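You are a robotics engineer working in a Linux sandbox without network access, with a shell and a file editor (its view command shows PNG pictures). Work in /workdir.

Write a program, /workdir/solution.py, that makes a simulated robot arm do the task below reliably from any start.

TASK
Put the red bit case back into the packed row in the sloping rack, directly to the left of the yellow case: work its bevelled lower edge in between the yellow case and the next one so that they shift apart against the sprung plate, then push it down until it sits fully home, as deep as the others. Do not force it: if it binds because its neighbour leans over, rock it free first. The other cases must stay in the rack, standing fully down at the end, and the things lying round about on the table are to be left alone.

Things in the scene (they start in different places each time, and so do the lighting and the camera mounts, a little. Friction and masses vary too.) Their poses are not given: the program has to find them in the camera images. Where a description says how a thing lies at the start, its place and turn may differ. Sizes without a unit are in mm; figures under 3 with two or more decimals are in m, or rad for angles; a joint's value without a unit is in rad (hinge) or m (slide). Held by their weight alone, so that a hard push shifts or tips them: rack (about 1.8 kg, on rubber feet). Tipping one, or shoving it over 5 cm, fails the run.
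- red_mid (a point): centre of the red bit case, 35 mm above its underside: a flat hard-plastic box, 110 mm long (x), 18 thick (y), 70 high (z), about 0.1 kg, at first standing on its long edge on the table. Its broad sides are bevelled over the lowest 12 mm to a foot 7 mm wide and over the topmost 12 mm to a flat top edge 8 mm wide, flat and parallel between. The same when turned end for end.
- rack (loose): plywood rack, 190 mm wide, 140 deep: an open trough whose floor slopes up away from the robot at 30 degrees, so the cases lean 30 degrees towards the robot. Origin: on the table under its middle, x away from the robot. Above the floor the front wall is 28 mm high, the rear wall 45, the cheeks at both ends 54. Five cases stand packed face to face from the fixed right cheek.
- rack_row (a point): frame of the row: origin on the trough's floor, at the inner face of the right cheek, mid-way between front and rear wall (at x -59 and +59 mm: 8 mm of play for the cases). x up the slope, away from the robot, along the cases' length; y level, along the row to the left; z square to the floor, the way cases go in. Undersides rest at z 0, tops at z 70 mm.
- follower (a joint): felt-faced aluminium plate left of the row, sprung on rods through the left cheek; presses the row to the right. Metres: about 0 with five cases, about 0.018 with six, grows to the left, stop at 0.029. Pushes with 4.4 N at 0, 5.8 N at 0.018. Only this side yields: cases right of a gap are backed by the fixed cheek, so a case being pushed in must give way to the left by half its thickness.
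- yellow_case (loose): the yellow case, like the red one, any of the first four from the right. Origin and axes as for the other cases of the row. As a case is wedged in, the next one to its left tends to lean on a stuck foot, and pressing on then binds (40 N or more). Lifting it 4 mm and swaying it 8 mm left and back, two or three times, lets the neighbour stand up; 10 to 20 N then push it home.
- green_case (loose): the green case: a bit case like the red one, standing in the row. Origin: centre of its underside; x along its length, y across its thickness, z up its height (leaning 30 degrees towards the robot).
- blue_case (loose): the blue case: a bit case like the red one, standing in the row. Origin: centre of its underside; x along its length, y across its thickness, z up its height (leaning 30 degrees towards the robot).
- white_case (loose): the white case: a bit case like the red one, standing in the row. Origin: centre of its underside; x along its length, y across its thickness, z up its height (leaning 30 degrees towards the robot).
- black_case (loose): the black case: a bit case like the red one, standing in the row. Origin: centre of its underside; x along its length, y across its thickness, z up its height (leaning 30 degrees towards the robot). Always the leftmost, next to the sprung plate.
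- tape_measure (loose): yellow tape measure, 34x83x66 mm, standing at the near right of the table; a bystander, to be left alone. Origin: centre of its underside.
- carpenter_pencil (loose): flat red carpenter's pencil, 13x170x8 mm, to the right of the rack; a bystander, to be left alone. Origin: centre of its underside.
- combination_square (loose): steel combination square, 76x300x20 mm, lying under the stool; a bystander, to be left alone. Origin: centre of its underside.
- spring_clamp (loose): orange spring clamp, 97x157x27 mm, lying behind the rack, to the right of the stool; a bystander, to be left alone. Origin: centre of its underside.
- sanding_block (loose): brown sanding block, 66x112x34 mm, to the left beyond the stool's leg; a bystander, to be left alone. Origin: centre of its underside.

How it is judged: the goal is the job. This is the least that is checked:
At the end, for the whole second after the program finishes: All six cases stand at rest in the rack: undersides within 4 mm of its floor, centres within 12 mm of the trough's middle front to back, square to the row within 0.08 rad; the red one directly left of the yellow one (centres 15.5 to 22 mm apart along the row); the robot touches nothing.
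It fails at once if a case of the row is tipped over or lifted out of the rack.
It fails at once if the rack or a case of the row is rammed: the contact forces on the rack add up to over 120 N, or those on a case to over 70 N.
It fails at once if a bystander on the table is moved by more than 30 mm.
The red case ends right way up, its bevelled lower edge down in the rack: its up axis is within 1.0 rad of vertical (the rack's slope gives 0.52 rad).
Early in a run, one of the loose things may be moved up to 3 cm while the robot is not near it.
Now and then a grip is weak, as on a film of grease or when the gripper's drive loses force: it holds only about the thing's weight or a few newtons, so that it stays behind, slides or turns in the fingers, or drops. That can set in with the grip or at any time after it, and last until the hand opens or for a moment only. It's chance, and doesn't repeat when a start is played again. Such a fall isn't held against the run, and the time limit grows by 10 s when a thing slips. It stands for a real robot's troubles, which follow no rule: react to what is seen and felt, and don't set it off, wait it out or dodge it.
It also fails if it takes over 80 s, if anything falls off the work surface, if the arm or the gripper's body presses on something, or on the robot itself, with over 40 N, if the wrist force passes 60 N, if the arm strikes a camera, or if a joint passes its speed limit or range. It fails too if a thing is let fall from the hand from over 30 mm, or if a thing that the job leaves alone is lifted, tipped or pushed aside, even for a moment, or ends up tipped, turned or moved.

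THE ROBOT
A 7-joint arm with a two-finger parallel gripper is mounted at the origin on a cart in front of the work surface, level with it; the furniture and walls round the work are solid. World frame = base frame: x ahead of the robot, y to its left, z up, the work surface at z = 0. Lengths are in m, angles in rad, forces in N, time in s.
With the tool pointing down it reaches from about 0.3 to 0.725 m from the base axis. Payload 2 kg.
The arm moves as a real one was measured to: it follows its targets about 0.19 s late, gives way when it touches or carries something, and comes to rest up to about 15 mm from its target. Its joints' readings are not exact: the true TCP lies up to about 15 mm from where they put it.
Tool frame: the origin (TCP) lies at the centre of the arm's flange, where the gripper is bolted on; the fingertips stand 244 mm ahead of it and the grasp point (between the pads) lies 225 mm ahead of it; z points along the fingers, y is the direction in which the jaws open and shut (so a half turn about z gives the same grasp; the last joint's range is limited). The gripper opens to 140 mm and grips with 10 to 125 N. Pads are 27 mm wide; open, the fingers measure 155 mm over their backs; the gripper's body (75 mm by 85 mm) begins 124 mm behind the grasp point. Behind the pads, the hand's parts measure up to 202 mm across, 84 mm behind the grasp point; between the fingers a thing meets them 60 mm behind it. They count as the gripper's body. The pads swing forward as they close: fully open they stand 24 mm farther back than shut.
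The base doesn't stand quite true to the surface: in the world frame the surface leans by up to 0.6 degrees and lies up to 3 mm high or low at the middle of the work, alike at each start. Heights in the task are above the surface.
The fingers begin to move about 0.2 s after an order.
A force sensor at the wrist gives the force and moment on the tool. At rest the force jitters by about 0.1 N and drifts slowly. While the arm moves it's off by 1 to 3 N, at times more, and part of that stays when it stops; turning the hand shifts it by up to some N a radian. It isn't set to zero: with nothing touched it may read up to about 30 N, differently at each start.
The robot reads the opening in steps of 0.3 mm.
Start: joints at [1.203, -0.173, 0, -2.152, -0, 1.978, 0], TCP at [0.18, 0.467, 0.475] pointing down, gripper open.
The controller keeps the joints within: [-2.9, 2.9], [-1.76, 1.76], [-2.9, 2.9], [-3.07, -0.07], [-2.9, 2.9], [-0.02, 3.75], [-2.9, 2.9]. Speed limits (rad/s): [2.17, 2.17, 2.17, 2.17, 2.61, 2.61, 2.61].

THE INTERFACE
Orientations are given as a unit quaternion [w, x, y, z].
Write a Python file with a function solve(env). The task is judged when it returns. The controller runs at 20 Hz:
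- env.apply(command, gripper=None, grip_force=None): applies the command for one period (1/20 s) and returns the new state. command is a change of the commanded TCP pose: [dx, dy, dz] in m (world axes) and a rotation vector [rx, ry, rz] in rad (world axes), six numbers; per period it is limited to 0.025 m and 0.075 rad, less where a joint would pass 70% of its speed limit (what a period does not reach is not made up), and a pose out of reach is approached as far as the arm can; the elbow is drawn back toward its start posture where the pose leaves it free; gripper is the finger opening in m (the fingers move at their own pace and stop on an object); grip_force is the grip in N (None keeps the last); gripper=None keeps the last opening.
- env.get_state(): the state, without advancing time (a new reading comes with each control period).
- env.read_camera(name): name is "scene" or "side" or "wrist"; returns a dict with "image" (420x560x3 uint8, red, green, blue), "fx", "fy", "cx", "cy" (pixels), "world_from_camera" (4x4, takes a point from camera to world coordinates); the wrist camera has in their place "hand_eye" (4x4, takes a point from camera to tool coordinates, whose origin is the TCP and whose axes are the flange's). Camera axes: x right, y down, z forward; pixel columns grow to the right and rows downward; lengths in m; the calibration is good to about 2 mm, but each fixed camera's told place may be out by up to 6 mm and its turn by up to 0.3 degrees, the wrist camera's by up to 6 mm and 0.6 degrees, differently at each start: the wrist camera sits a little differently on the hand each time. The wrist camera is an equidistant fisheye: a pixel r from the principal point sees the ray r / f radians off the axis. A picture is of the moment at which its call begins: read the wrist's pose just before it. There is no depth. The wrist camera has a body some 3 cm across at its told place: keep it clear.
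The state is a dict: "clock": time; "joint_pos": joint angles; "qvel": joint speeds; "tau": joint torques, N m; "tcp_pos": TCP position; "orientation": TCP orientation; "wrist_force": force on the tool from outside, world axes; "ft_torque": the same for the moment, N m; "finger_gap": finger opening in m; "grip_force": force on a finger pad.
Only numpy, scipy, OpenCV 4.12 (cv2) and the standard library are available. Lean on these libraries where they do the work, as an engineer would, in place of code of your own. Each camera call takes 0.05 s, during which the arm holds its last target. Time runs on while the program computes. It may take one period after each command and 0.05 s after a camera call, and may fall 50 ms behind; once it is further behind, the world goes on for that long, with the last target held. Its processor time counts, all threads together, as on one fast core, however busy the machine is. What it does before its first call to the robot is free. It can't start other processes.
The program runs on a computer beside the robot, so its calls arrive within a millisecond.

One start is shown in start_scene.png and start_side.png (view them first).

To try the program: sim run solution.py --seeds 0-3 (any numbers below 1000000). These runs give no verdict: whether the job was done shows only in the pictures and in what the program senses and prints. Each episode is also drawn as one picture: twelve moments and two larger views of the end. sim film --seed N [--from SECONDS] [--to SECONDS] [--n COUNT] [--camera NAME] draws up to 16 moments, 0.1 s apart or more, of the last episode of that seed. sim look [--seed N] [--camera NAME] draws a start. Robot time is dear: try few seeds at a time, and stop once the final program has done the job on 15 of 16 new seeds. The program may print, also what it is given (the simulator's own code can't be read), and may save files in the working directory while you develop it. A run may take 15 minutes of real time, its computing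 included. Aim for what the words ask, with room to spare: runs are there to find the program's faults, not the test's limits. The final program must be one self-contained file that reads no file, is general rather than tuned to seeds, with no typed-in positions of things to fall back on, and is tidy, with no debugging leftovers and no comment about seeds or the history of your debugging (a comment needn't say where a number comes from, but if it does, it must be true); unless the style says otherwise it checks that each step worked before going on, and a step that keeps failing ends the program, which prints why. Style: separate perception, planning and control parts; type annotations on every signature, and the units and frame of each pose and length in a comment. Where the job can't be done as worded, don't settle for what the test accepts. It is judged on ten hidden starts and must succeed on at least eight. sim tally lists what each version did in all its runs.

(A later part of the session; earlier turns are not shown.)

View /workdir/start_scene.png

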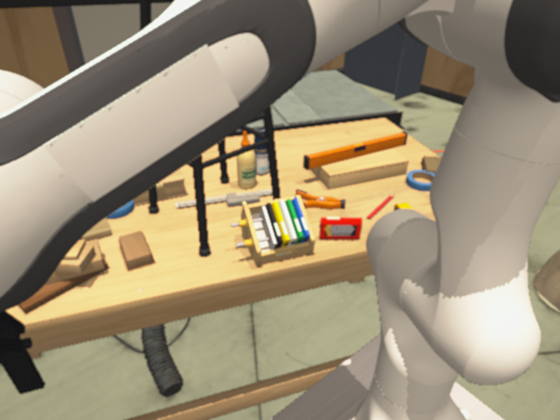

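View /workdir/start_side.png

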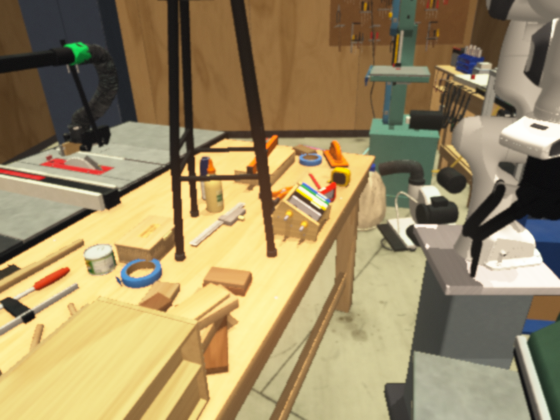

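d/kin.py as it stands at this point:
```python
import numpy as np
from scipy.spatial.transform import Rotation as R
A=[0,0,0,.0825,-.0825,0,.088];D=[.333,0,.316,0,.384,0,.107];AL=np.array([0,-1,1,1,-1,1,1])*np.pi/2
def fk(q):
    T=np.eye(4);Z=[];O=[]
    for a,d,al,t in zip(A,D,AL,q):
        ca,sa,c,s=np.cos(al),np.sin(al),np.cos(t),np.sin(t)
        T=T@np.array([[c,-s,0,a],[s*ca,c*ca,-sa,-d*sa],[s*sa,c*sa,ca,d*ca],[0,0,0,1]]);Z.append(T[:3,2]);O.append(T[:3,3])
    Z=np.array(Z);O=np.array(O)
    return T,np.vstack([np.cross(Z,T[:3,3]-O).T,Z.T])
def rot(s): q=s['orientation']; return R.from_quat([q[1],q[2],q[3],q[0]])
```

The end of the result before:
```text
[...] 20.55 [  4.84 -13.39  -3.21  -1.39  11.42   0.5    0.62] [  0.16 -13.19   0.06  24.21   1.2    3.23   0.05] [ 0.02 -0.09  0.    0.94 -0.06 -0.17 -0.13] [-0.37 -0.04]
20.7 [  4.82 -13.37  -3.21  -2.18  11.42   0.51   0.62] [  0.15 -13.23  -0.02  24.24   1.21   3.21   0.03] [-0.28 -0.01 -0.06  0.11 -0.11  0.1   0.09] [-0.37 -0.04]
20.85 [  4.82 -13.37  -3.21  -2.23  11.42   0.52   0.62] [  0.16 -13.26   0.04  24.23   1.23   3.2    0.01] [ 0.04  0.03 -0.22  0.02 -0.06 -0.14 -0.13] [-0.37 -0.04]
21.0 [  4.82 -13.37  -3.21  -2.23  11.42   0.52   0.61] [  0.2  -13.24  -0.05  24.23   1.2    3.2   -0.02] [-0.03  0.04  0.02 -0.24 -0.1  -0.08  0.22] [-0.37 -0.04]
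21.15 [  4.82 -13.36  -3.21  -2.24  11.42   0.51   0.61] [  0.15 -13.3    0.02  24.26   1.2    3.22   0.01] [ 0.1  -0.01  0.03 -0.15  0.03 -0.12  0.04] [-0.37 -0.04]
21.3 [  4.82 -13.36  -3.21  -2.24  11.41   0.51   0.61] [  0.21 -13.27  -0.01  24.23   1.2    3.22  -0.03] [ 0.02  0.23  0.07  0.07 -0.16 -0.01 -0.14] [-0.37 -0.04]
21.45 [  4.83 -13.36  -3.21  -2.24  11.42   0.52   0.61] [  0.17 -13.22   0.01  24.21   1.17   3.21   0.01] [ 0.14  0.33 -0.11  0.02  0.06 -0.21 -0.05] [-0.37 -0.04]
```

```bash
cd /workdir/d; cat > fit.py <<'E'
from kin import *
import pickle
from scipy.optimize import least_squares
np.set_printoptions(precision=2,suppress=True,linewidth=200)
l,p=pickle.load(open('p1.pkl','rb'))
i0=206; L=l[i0:420]
# commanded joints by pseudo-inverse continuation
q=L[0][2]['joint_pos'].copy();QC=[]
for pp,qq,s in L:
    for k in range(3):
        T,J=fk(q);q=q+np.linalg.pinv(J)@np.r_[pp-T[:3,3],(R.from_quat(qq)*R.from_matrix(T[:3,:3]).inv()).as_rotvec()]
    QC.append(q.copy())
QC=np.array(QC);Q=np.array([s['joint_pos'] for _,_,s in L]);TAU=np.array([s['tau'] for _,_,s in L]);V=np.gradient(Q,axis=0)/.05
T,J=fk(Q[0]);n=len(L);t=np.arange(n)*.05
def dl(X,d): return np.array([np.interp(t-d,t,x) for x in X.T]).T
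def res(x):
    K=J.T@np.diag([x[0]]*3+[x[1]]*3)@J+np.diag(x[2:9]);Dm=J.T@np.diag([x[9]]*3+[x[10]]*3)@J+np.diag(x[11:18])
    r=TAU-(dl(QC,x[18])-Q)@K.T+V@Dm.T
    A=np.c_[np.ones(n),(Q-Q[0])[:,[1,3,5]]]
    for j in range(7):
        B=A if j in(1,3,5) else A[:,:1]
        r[:,j]-=B@np.linalg.lstsq(B,r[:,j],rcond=None)[0]
    return np.r_[r.ravel(),(x-x0)/x0*.03]
x0=np.array([750,15,40,30,50,25,35,25,10,37,2,4,6,5,5,3,2,1,.07])
o=least_squares(res,x0,x_scale=x0);print(o.x,np.std(o.fun[:n*7].reshape(n,7),axis=0))
E
python3 fit.py
```

```text
[380.63  19.61  46.37  29.62  57.56  25.83  28.04  23.44   7.1   36.65   2.83   7.21   6.36   4.04   3.92   1.06   1.93   1.14   0.06] [0.05 0.03 0.06 0.02 0.03 0.02 0.02]
```

```bash
cd /workdir/d; cat > st.py <<'E'
from kin import *
import pickle,cv2
np.set_printoptions(precision=3,suppress=True,linewidth=200)
l,p=pickle.load(open('p1.pkl','rb'))
cv2.imwrite('m.png',np.hstack([cv2.resize(p[3][2]['image'][0:300,100:400,::-1],None,fx=3,fy=3,interpolation=cv2.INTER_CUBIC),cv2.resize(p[4][2]['image'][0:300,100:400,::-1],None,fx=3,fy=3,interpolation=cv2.INTER_CUBIC)]))
E
python3 st.py; cd ..; for s in $(seq 14 37); do sim look --seed $s >/dev/null; done; python3 -c "
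import cv2,numpy as np
t=[cv2.resize(cv2.imread(f'pics/look_{i}.png')[130:290,190:460],None,fx=1.6,fy=1.6,interpolation=cv2.INTER_CUBIC) for i in range(18,42)]
cv2.imwrite('d/m2.png',np.vstack([np.hstack(t[i:i+4]) for i in range(0,24,4)]))"
```

View /workdir/d/m.png

View /workdir/d/m2.png

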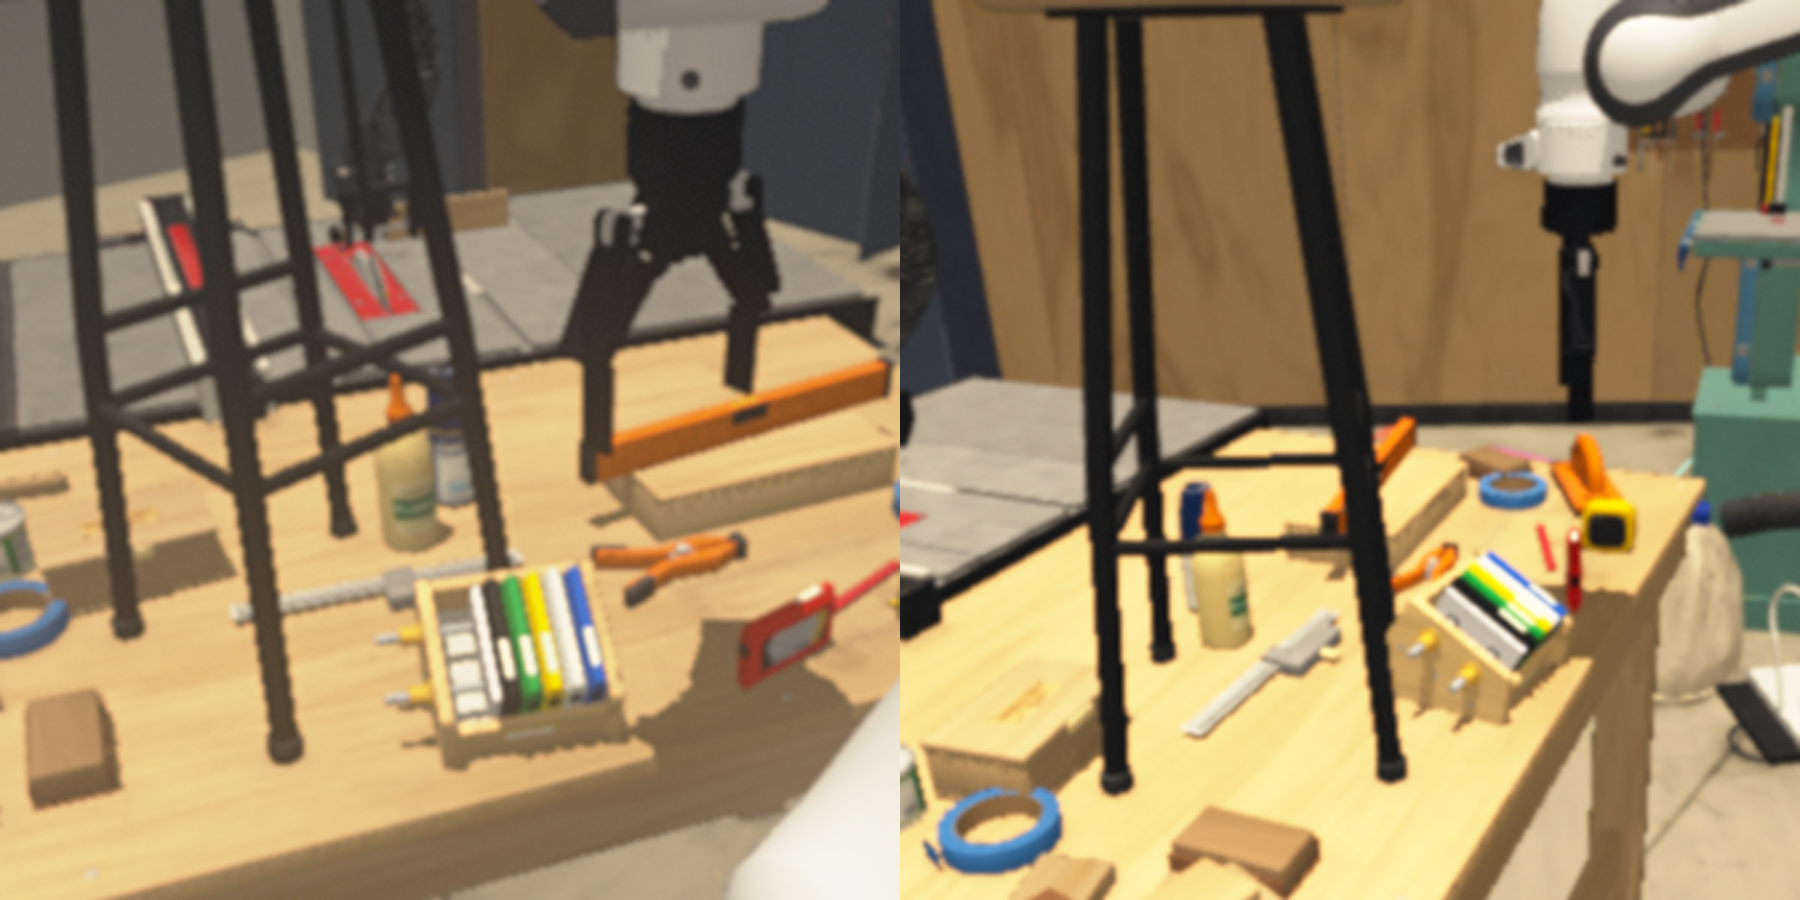

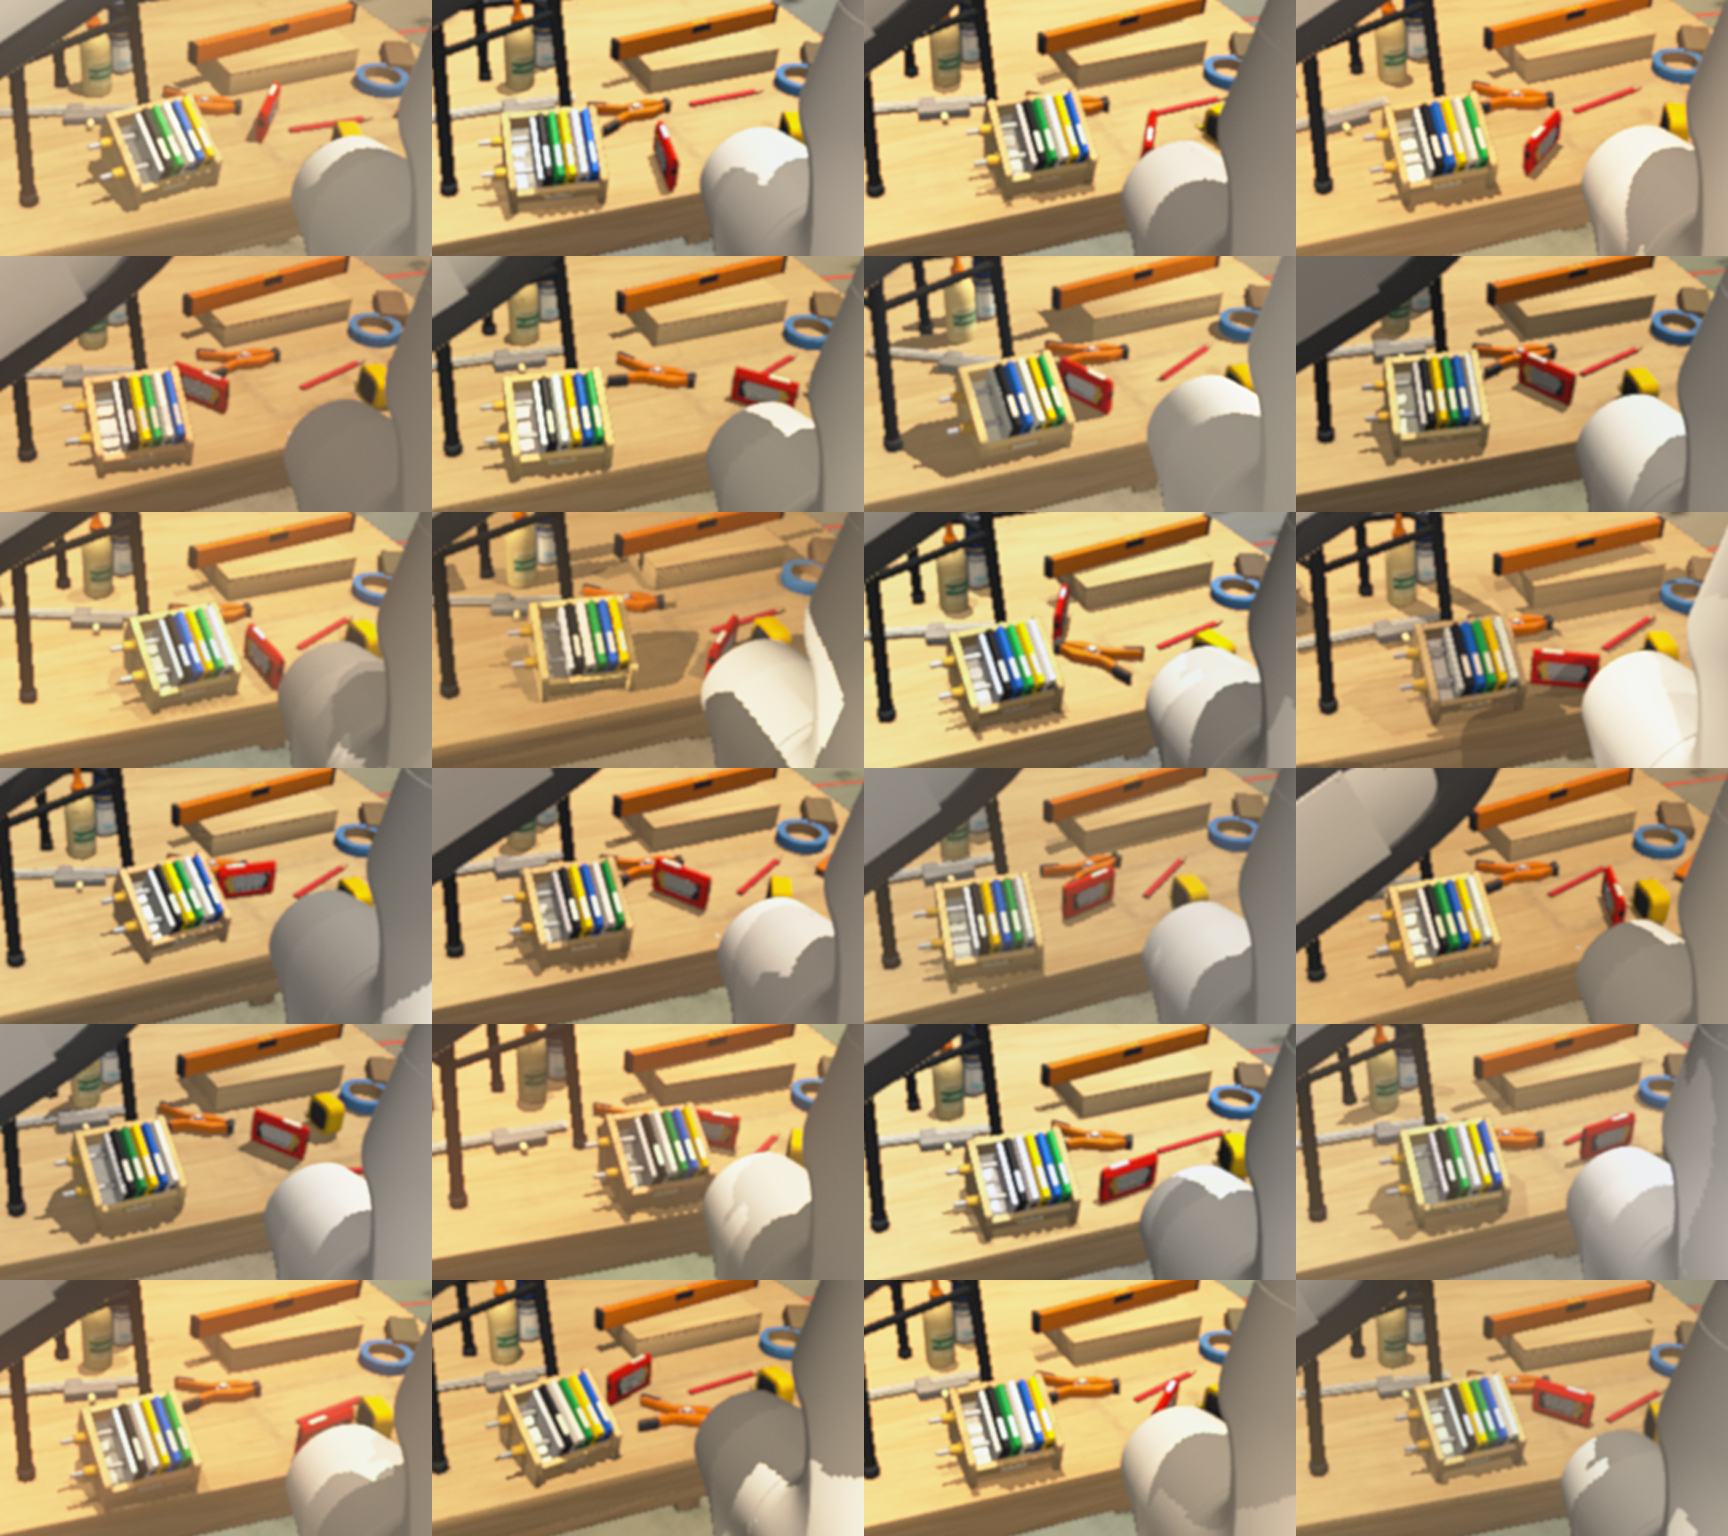

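```bash
cd /workdir/d; cat > armsim.py <<'E'
from kin import *
KX=np.diag([400]*3+[15]*3);KQ=np.diag([40,30,50,25,35,25,10.]);DX=np.diag([37]*3+[2]*3);DQ=np.diag([4,6,5,5,3,2,1.])
M=np.array([.9,1.3,.9,.8,.12,.12,.08])
class Sim:
    def __init__(s,q,f=np.array([.6,.65,.5,.75,.8,.85,.35]),delay=.06,ext=None):
        s.q=np.array(q,float);s.qc=s.q.copy();s.v=np.zeros(7);s.f=f;s.t=0;s.hist=[(-1,s.q.copy()),(0,s.q.copy())];s.delay=delay;s.T=fk(s.q)[0];s.ext=ext;s.F=np.zeros(3)
    def get_state(s):
        T,J=fk(s.q);o=R.from_matrix(T[:3,:3]).as_quat()
        return dict(clock=s.t,joint_pos=s.q.copy(),qvel=s.v.copy(),tcp_pos=T[:3,3],orientation=np.r_[o[3],o[:3]],wrist_force=s.F+np.random.randn(3)*.2,ft_torque=np.zeros(3),finger_gap=.018,grip_force=0.)
    def apply(s,c,gripper=None,grip_force=None):
        c=np.array(c);s.T[:3,3]+=c[:3];s.T[:3,:3]=R.from_rotvec(c[3:]).as_matrix()@s.T[:3,:3]
        for k in range(2):
            T,J=fk(s.qc);s.qc=s.qc+np.linalg.pinv(J)@np.r_[s.T[:3,3]-T[:3,3],R.from_matrix(s.T[:3,:3]@T[:3,:3].T).as_rotvec()]
        s.hist=s.hist[-8:]+[(s.t+.05,s.qc.copy())];ts=[h[0] for h in s.hist];Q=np.array([h[1] for h in s.hist])
        T,J=fk(s.q);K=J.T@KX@J+KQ;D=J.T@DX@J+DQ;h=.005
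        for i in range(10):
            s.t+=h;qc=np.array([np.interp(s.t-s.delay,ts,x) for x in Q.T])
            tau=K@(qc-s.q)-D@s.v
            if s.ext:
                T,J=fk(s.q);s.F,pt=s.ext(T);tau=tau+J.T@np.r_[s.F,np.cross(pt-T[:3,3],s.F)]
            v=s.v+h*tau/M;s.v=np.sign(v)*np.maximum(abs(v)-h*s.f/M,0);s.q=s.q+h*s.v
        return s.get_state()
if __name__=='__main__':
    import pickle
    from scipy.optimize import least_squares
    np.set_printoptions(precision=2,suppress=True,linewidth=200)
    l,p=pickle.load(open('p1.pkl','rb'));L=l[170:420]
    def res(x):
        s=Sim(L[0][2]['joint_pos'],x[:7],x[7]);T=s.T;p0,r0=T[:3,3].copy(),R.from_matrix(T[:3,:3]);E=[]
        J=fk(s.q)[1];n=np.linalg.svd(J)[2][-1];s.qc+=n*np.sign(n[0])*x[8]*.01
        for pp,qq,st in L:
            r=R.from_quat(qq);o=s.apply(np.r_[pp-p0,(r*r0.inv()).as_rotvec()]);p0,r0=pp,r;E.append(o['joint_pos']-st['joint_pos'])
        return np.array(E)[5:].ravel()*1e3
    x0=np.array([.6,.65,.5,.75,.8,.85,.35,.06,.1]);print(res(x0).reshape(-1,7).std(0))
    o=least_squares(res,x0,diff_step=.02,max_nfev=12);print(o.x,np.sqrt((o.fun.reshape(-1,7)**2).mean(0)))
E
time python3 armsim.py
```

```text
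[1.31 3.69 0.94 1.97 0.68 0.92 0.43]
[0.67 0.88 0.63 1.69 1.01 0.38 0.4  0.06 0.37] [0.68 3.78 0.39 3.49 0.44 1.03 0.32]

real	0m15.734s
user	0m16.960s
sys	0m0.060s
```

```bash
cd /workdir/d; cat > ctl.py <<'E'
from armsim import *
from collections import deque
np.set_printoptions(precision=1,suppress=True,linewidth=200)
FR=np.array([.6,.65,.5,.75,.8,.85,.35])
def diff(a,b): return np.r_[a[:3,3]-b[:3,3],R.from_matrix(a[:3,:3]@b[:3,:3].T).as_rotvec()]
def add(T,d):
    T=T.copy();T[:3,3]+=d[:3];T[:3,:3]=R.from_rotvec(d[3:]).as_matrix()@T[:3,:3];return T
TIP=np.eye(4);TIP[2,3]=.244;TIPI=np.linalg.inv(TIP)
class Arm:
    def __init__(s,env,ki,share,eps,ff):
        s.env=env;s.st=env.get_state();s.cmd=fk(s.st['joint_pos'])[0];s.ref=s.cmd@TIP;s.past=deque([s.ref]*4,maxlen=4);s.W=np.zeros(6);s.p=(ki,share,eps,ff);s.fr=np.zeros(7)
    def step(s,ref):
        ki,share,eps,ff=s.p
        T,J=fk(s.st['joint_pos']);tip=T@TIP;Jt=J.copy();Jt[:3]+=np.cross(J[3:].T,tip[:3,3]-T[:3,3]).T
        Ki=np.linalg.inv(J.T@KX@J+KQ);Ji=np.linalg.pinv(Jt)
        v=Ji@diff(ref,s.ref)/.05;s.ref=ref;s.past.append(ref);e=diff(s.past[0],tip)
        calm=1/(1+(np.abs(v).max()/.15)**2)
        s.W+=ki*.05*calm*np.linalg.solve(Jt@Ki@Jt.T,e)
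        s.fr+=.6*(share*FR*np.clip(Ji@e/eps+v/.01,-1,1)-s.fr)
        tau=Jt.T@s.W+s.fr+ff*(J.T@DX@J+DQ)@v
        cmd=add(ref@TIPI,J@Ki@tau);s.st=s.env.apply(diff(cmd,s.cmd));s.cmd=cmd
        return diff(ref,fk(s.st['joint_pos'])[0]@TIP)
def trial(p,fs,show=False):
    env=Sim([-0.376,-0.564,-0.0432,-2.6758,0.0938,2.3336,-0.4837],f=FR*fs);env.qc+=np.linalg.svd(fk(env.q)[1])[2][-1]*.01;a=Arm(env,*p);out=[]
    for d,T in [([0,-.12,.03,0,.3,.5],1.2),([.03,.1,-.05,0,-.3,-.5],1.2),([0,.003,0,0,0,0],.3),([.003,-.002,-.02,0,0,0],.6),([0,0,-.04,0,0,0],2),([0,.001,.002,0,0,0],.3)]:
        r0=a.ref;n=int(T*20)
        for i in range(1,n+1):
            u=i/n;e=a.step(add(r0,np.array(d)*u*u*(3-2*u)))
        E=np.array([a.step(a.ref) for i in range(24)])
        out.append([np.linalg.norm(E[k,:3])*1e3 for k in (7,13,23)]+[np.linalg.norm(E[13,3:])*1e3])
        if show: print((E[::3,:3]*1e3).T)
    return np.array(out)
if __name__=='__main__':
  for p in [(2,0,.002,0),(2,.7,.002,0),(2,.7,.002,.5),(2,.85,.003,.5),(3,.8,.003,.5),(1.2,.9,.002,.5),(1.2,.9,.002,0),(2,.9,.004,.5),(2,.8,.001,.5)]:
    print(p,*[trial(p,fs).mean(0) for fs in (.75,1,1.25)])
E
time python3 ctl.py
```

```text
(2, 0, 0.002, 0) [3.6 3.  1.6 5.3] [3.4 3.  1.8 5.3] [3.4 2.9 2.3 5.6]
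(2, 0.7, 0.002, 0) [2.2 0.9 0.7 3.5] [3.1 1.5 1.2 4.7] [3.4 2.6 1.3 3.7]
(2, 0.7, 0.002, 0.5) [0.8 1.2 0.6 2.5] [1.6 1.5 1.2 2.6] [2.6 1.3 0.9 3.5]
(2, 0.85, 0.003, 0.5) [1.  1.4 0.5 2.6] [1.1 1.5 1.3 2.7] [2.3 1.4 1.1 2.7]
(3, 0.8, 0.003, 0.5) [0.9 1.7 0.7 3.2] [1.1 1.6 1.  2.7] [2.  1.3 1.2 2.3]
(1.2, 0.9, 0.002, 0.5) [1.1 1.1 0.4 2. ] [1.1 1.1 1.  2.2] [1.8 1.1 0.9 3.3]
(1.2, 0.9, 0.002, 0) [1.9 0.6 0.5 1.9] [2.1 1.  0.8 3. ] [2.7 1.9 1.1 3.5]
(2, 0.9, 0.004, 0.5) [1.  1.5 0.5 2.3] [1.1 1.6 1.2 3.3] [2.4 1.7 1.5 3.5]
(2, 0.8, 0.001, 0.5) [0.7 1.1 0.3 1.6] [1.1 1.3 0.9 2. ] [2.  1.2 0.8 2.2]

real	0m8.639s
user	0m9.070s
sys	0m0.061s
```

```bash
cd /workdir/d; cat > per.py <<'E'
from kin import *
import cv2,pickle,itertools
from scipy.ndimage import map_coordinates
from scipy.optimize import least_squares
np.set_printoptions(precision=4,suppress=True,linewidth=200)
def pose(s):
    T=np.eye(4);T[:3,:3]=rot(s).as_matrix();T[:3,3]=s['tcp_pos'];return T
def mk(p=(0,0,0),rv=(0,0,0)):
    T=np.eye(4);T[:3,:3]=R.from_rotvec(rv).as_matrix();T[:3,3]=p;return T
def tf(T,P): return P@T[:3,:3].T+T[:3,3]
class View:
    def __init__(v,s,c):
        v.im=c['image'];v.f=np.array([c['fx'],c['fy']]);v.c=np.array([c['cx'],c['cy']]);v.fish='hand_eye' in c;v.s=s
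        v.he=c.get('hand_eye');v.T=pose(s)@c['hand_eye'] if v.fish else c['world_from_camera']
    def proj(v,P):
        Q=(P-v.T[:3,3])@v.T[:3,:3]
        if v.fish:
            r=np.hypot(Q[...,0],Q[...,1])+1e-12;k=np.arctan2(r,Q[...,2])/r
        else: k=1/Q[...,2]
        return Q[...,:2]*k[...,None]*v.f+v.c
    def ray(v,uv):
        a=(np.array(uv,float)-v.c)/v.f
        if v.fish:
            t=np.linalg.norm(a,axis=-1,keepdims=True)+1e-12;d=np.concatenate([a/t*np.sin(t),np.cos(t)],-1)
        else: d=np.concatenate([a,np.ones_like(a[...,:1])],-1)
        return d@v.T[:3,:3].T
    def plane(v,uv,z):
        d=v.ray(uv);return v.T[:3,3]+d*((z-v.T[2,3])/d[...,2:3])
def masks(im):
    r,g,b=[im[...,i].astype(np.float32)+1 for i in range(3)]
    return dict(red=(r>1.9*g)&(r>1.9*b)&(abs(g-b)<.15*r)&(r>50),yellow=(g>2*b)&(g>.75*r)&(g<1.1*r)&(g>60),green=(g>1.3*r)&(g>1.2*b)&(g>40),blue=(b>1.4*r)&(b>1.25*g)&(b>50))
E
python3 -c "
from per import *
l,p=pickle.load(open('p1.pkl','rb'))
V=[View(s,c) for n,s,c in p if n=='wrist']
print(V[1].plane([[340,255],[127,183],[215,183],[285,318]],.1),V[1].plane([[127,183],[215,183]],.07),V[1].plane([285,323],0))
t=[]
for im in [V[1].im,V[2].im,V[3].im]+[cv2.imread(f'../pics/look_{i}.png')[...,::-1] for i in (18,22,27,35,38,32)]:
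  m=masks(im);o=im[...,::-1]//3
  for k,c in dict(red=(0,0,255),yellow=(0,255,255),green=(0,255,0),blue=(255,0,0)).items(): o[m[k]]=c
  t.append(o)
cv2.imwrite('m.png',np.vstack([np.hstack(t[i:i+3]) for i in range(0,9,3)]))
"
```

View /workdir/d/m.png

```text
[[ 0.4861 -0.1939  0.1   ]
 [ 0.3988 -0.4447  0.1   ]
 [ 0.401  -0.3366  0.1   ]
 [ 0.569  -0.2582  0.1   ]] [[ 0.4027 -0.4587  0.07  ]
 [ 0.405  -0.3425  0.07  ]] [ 0.6337 -0.2578  0.    ]
```

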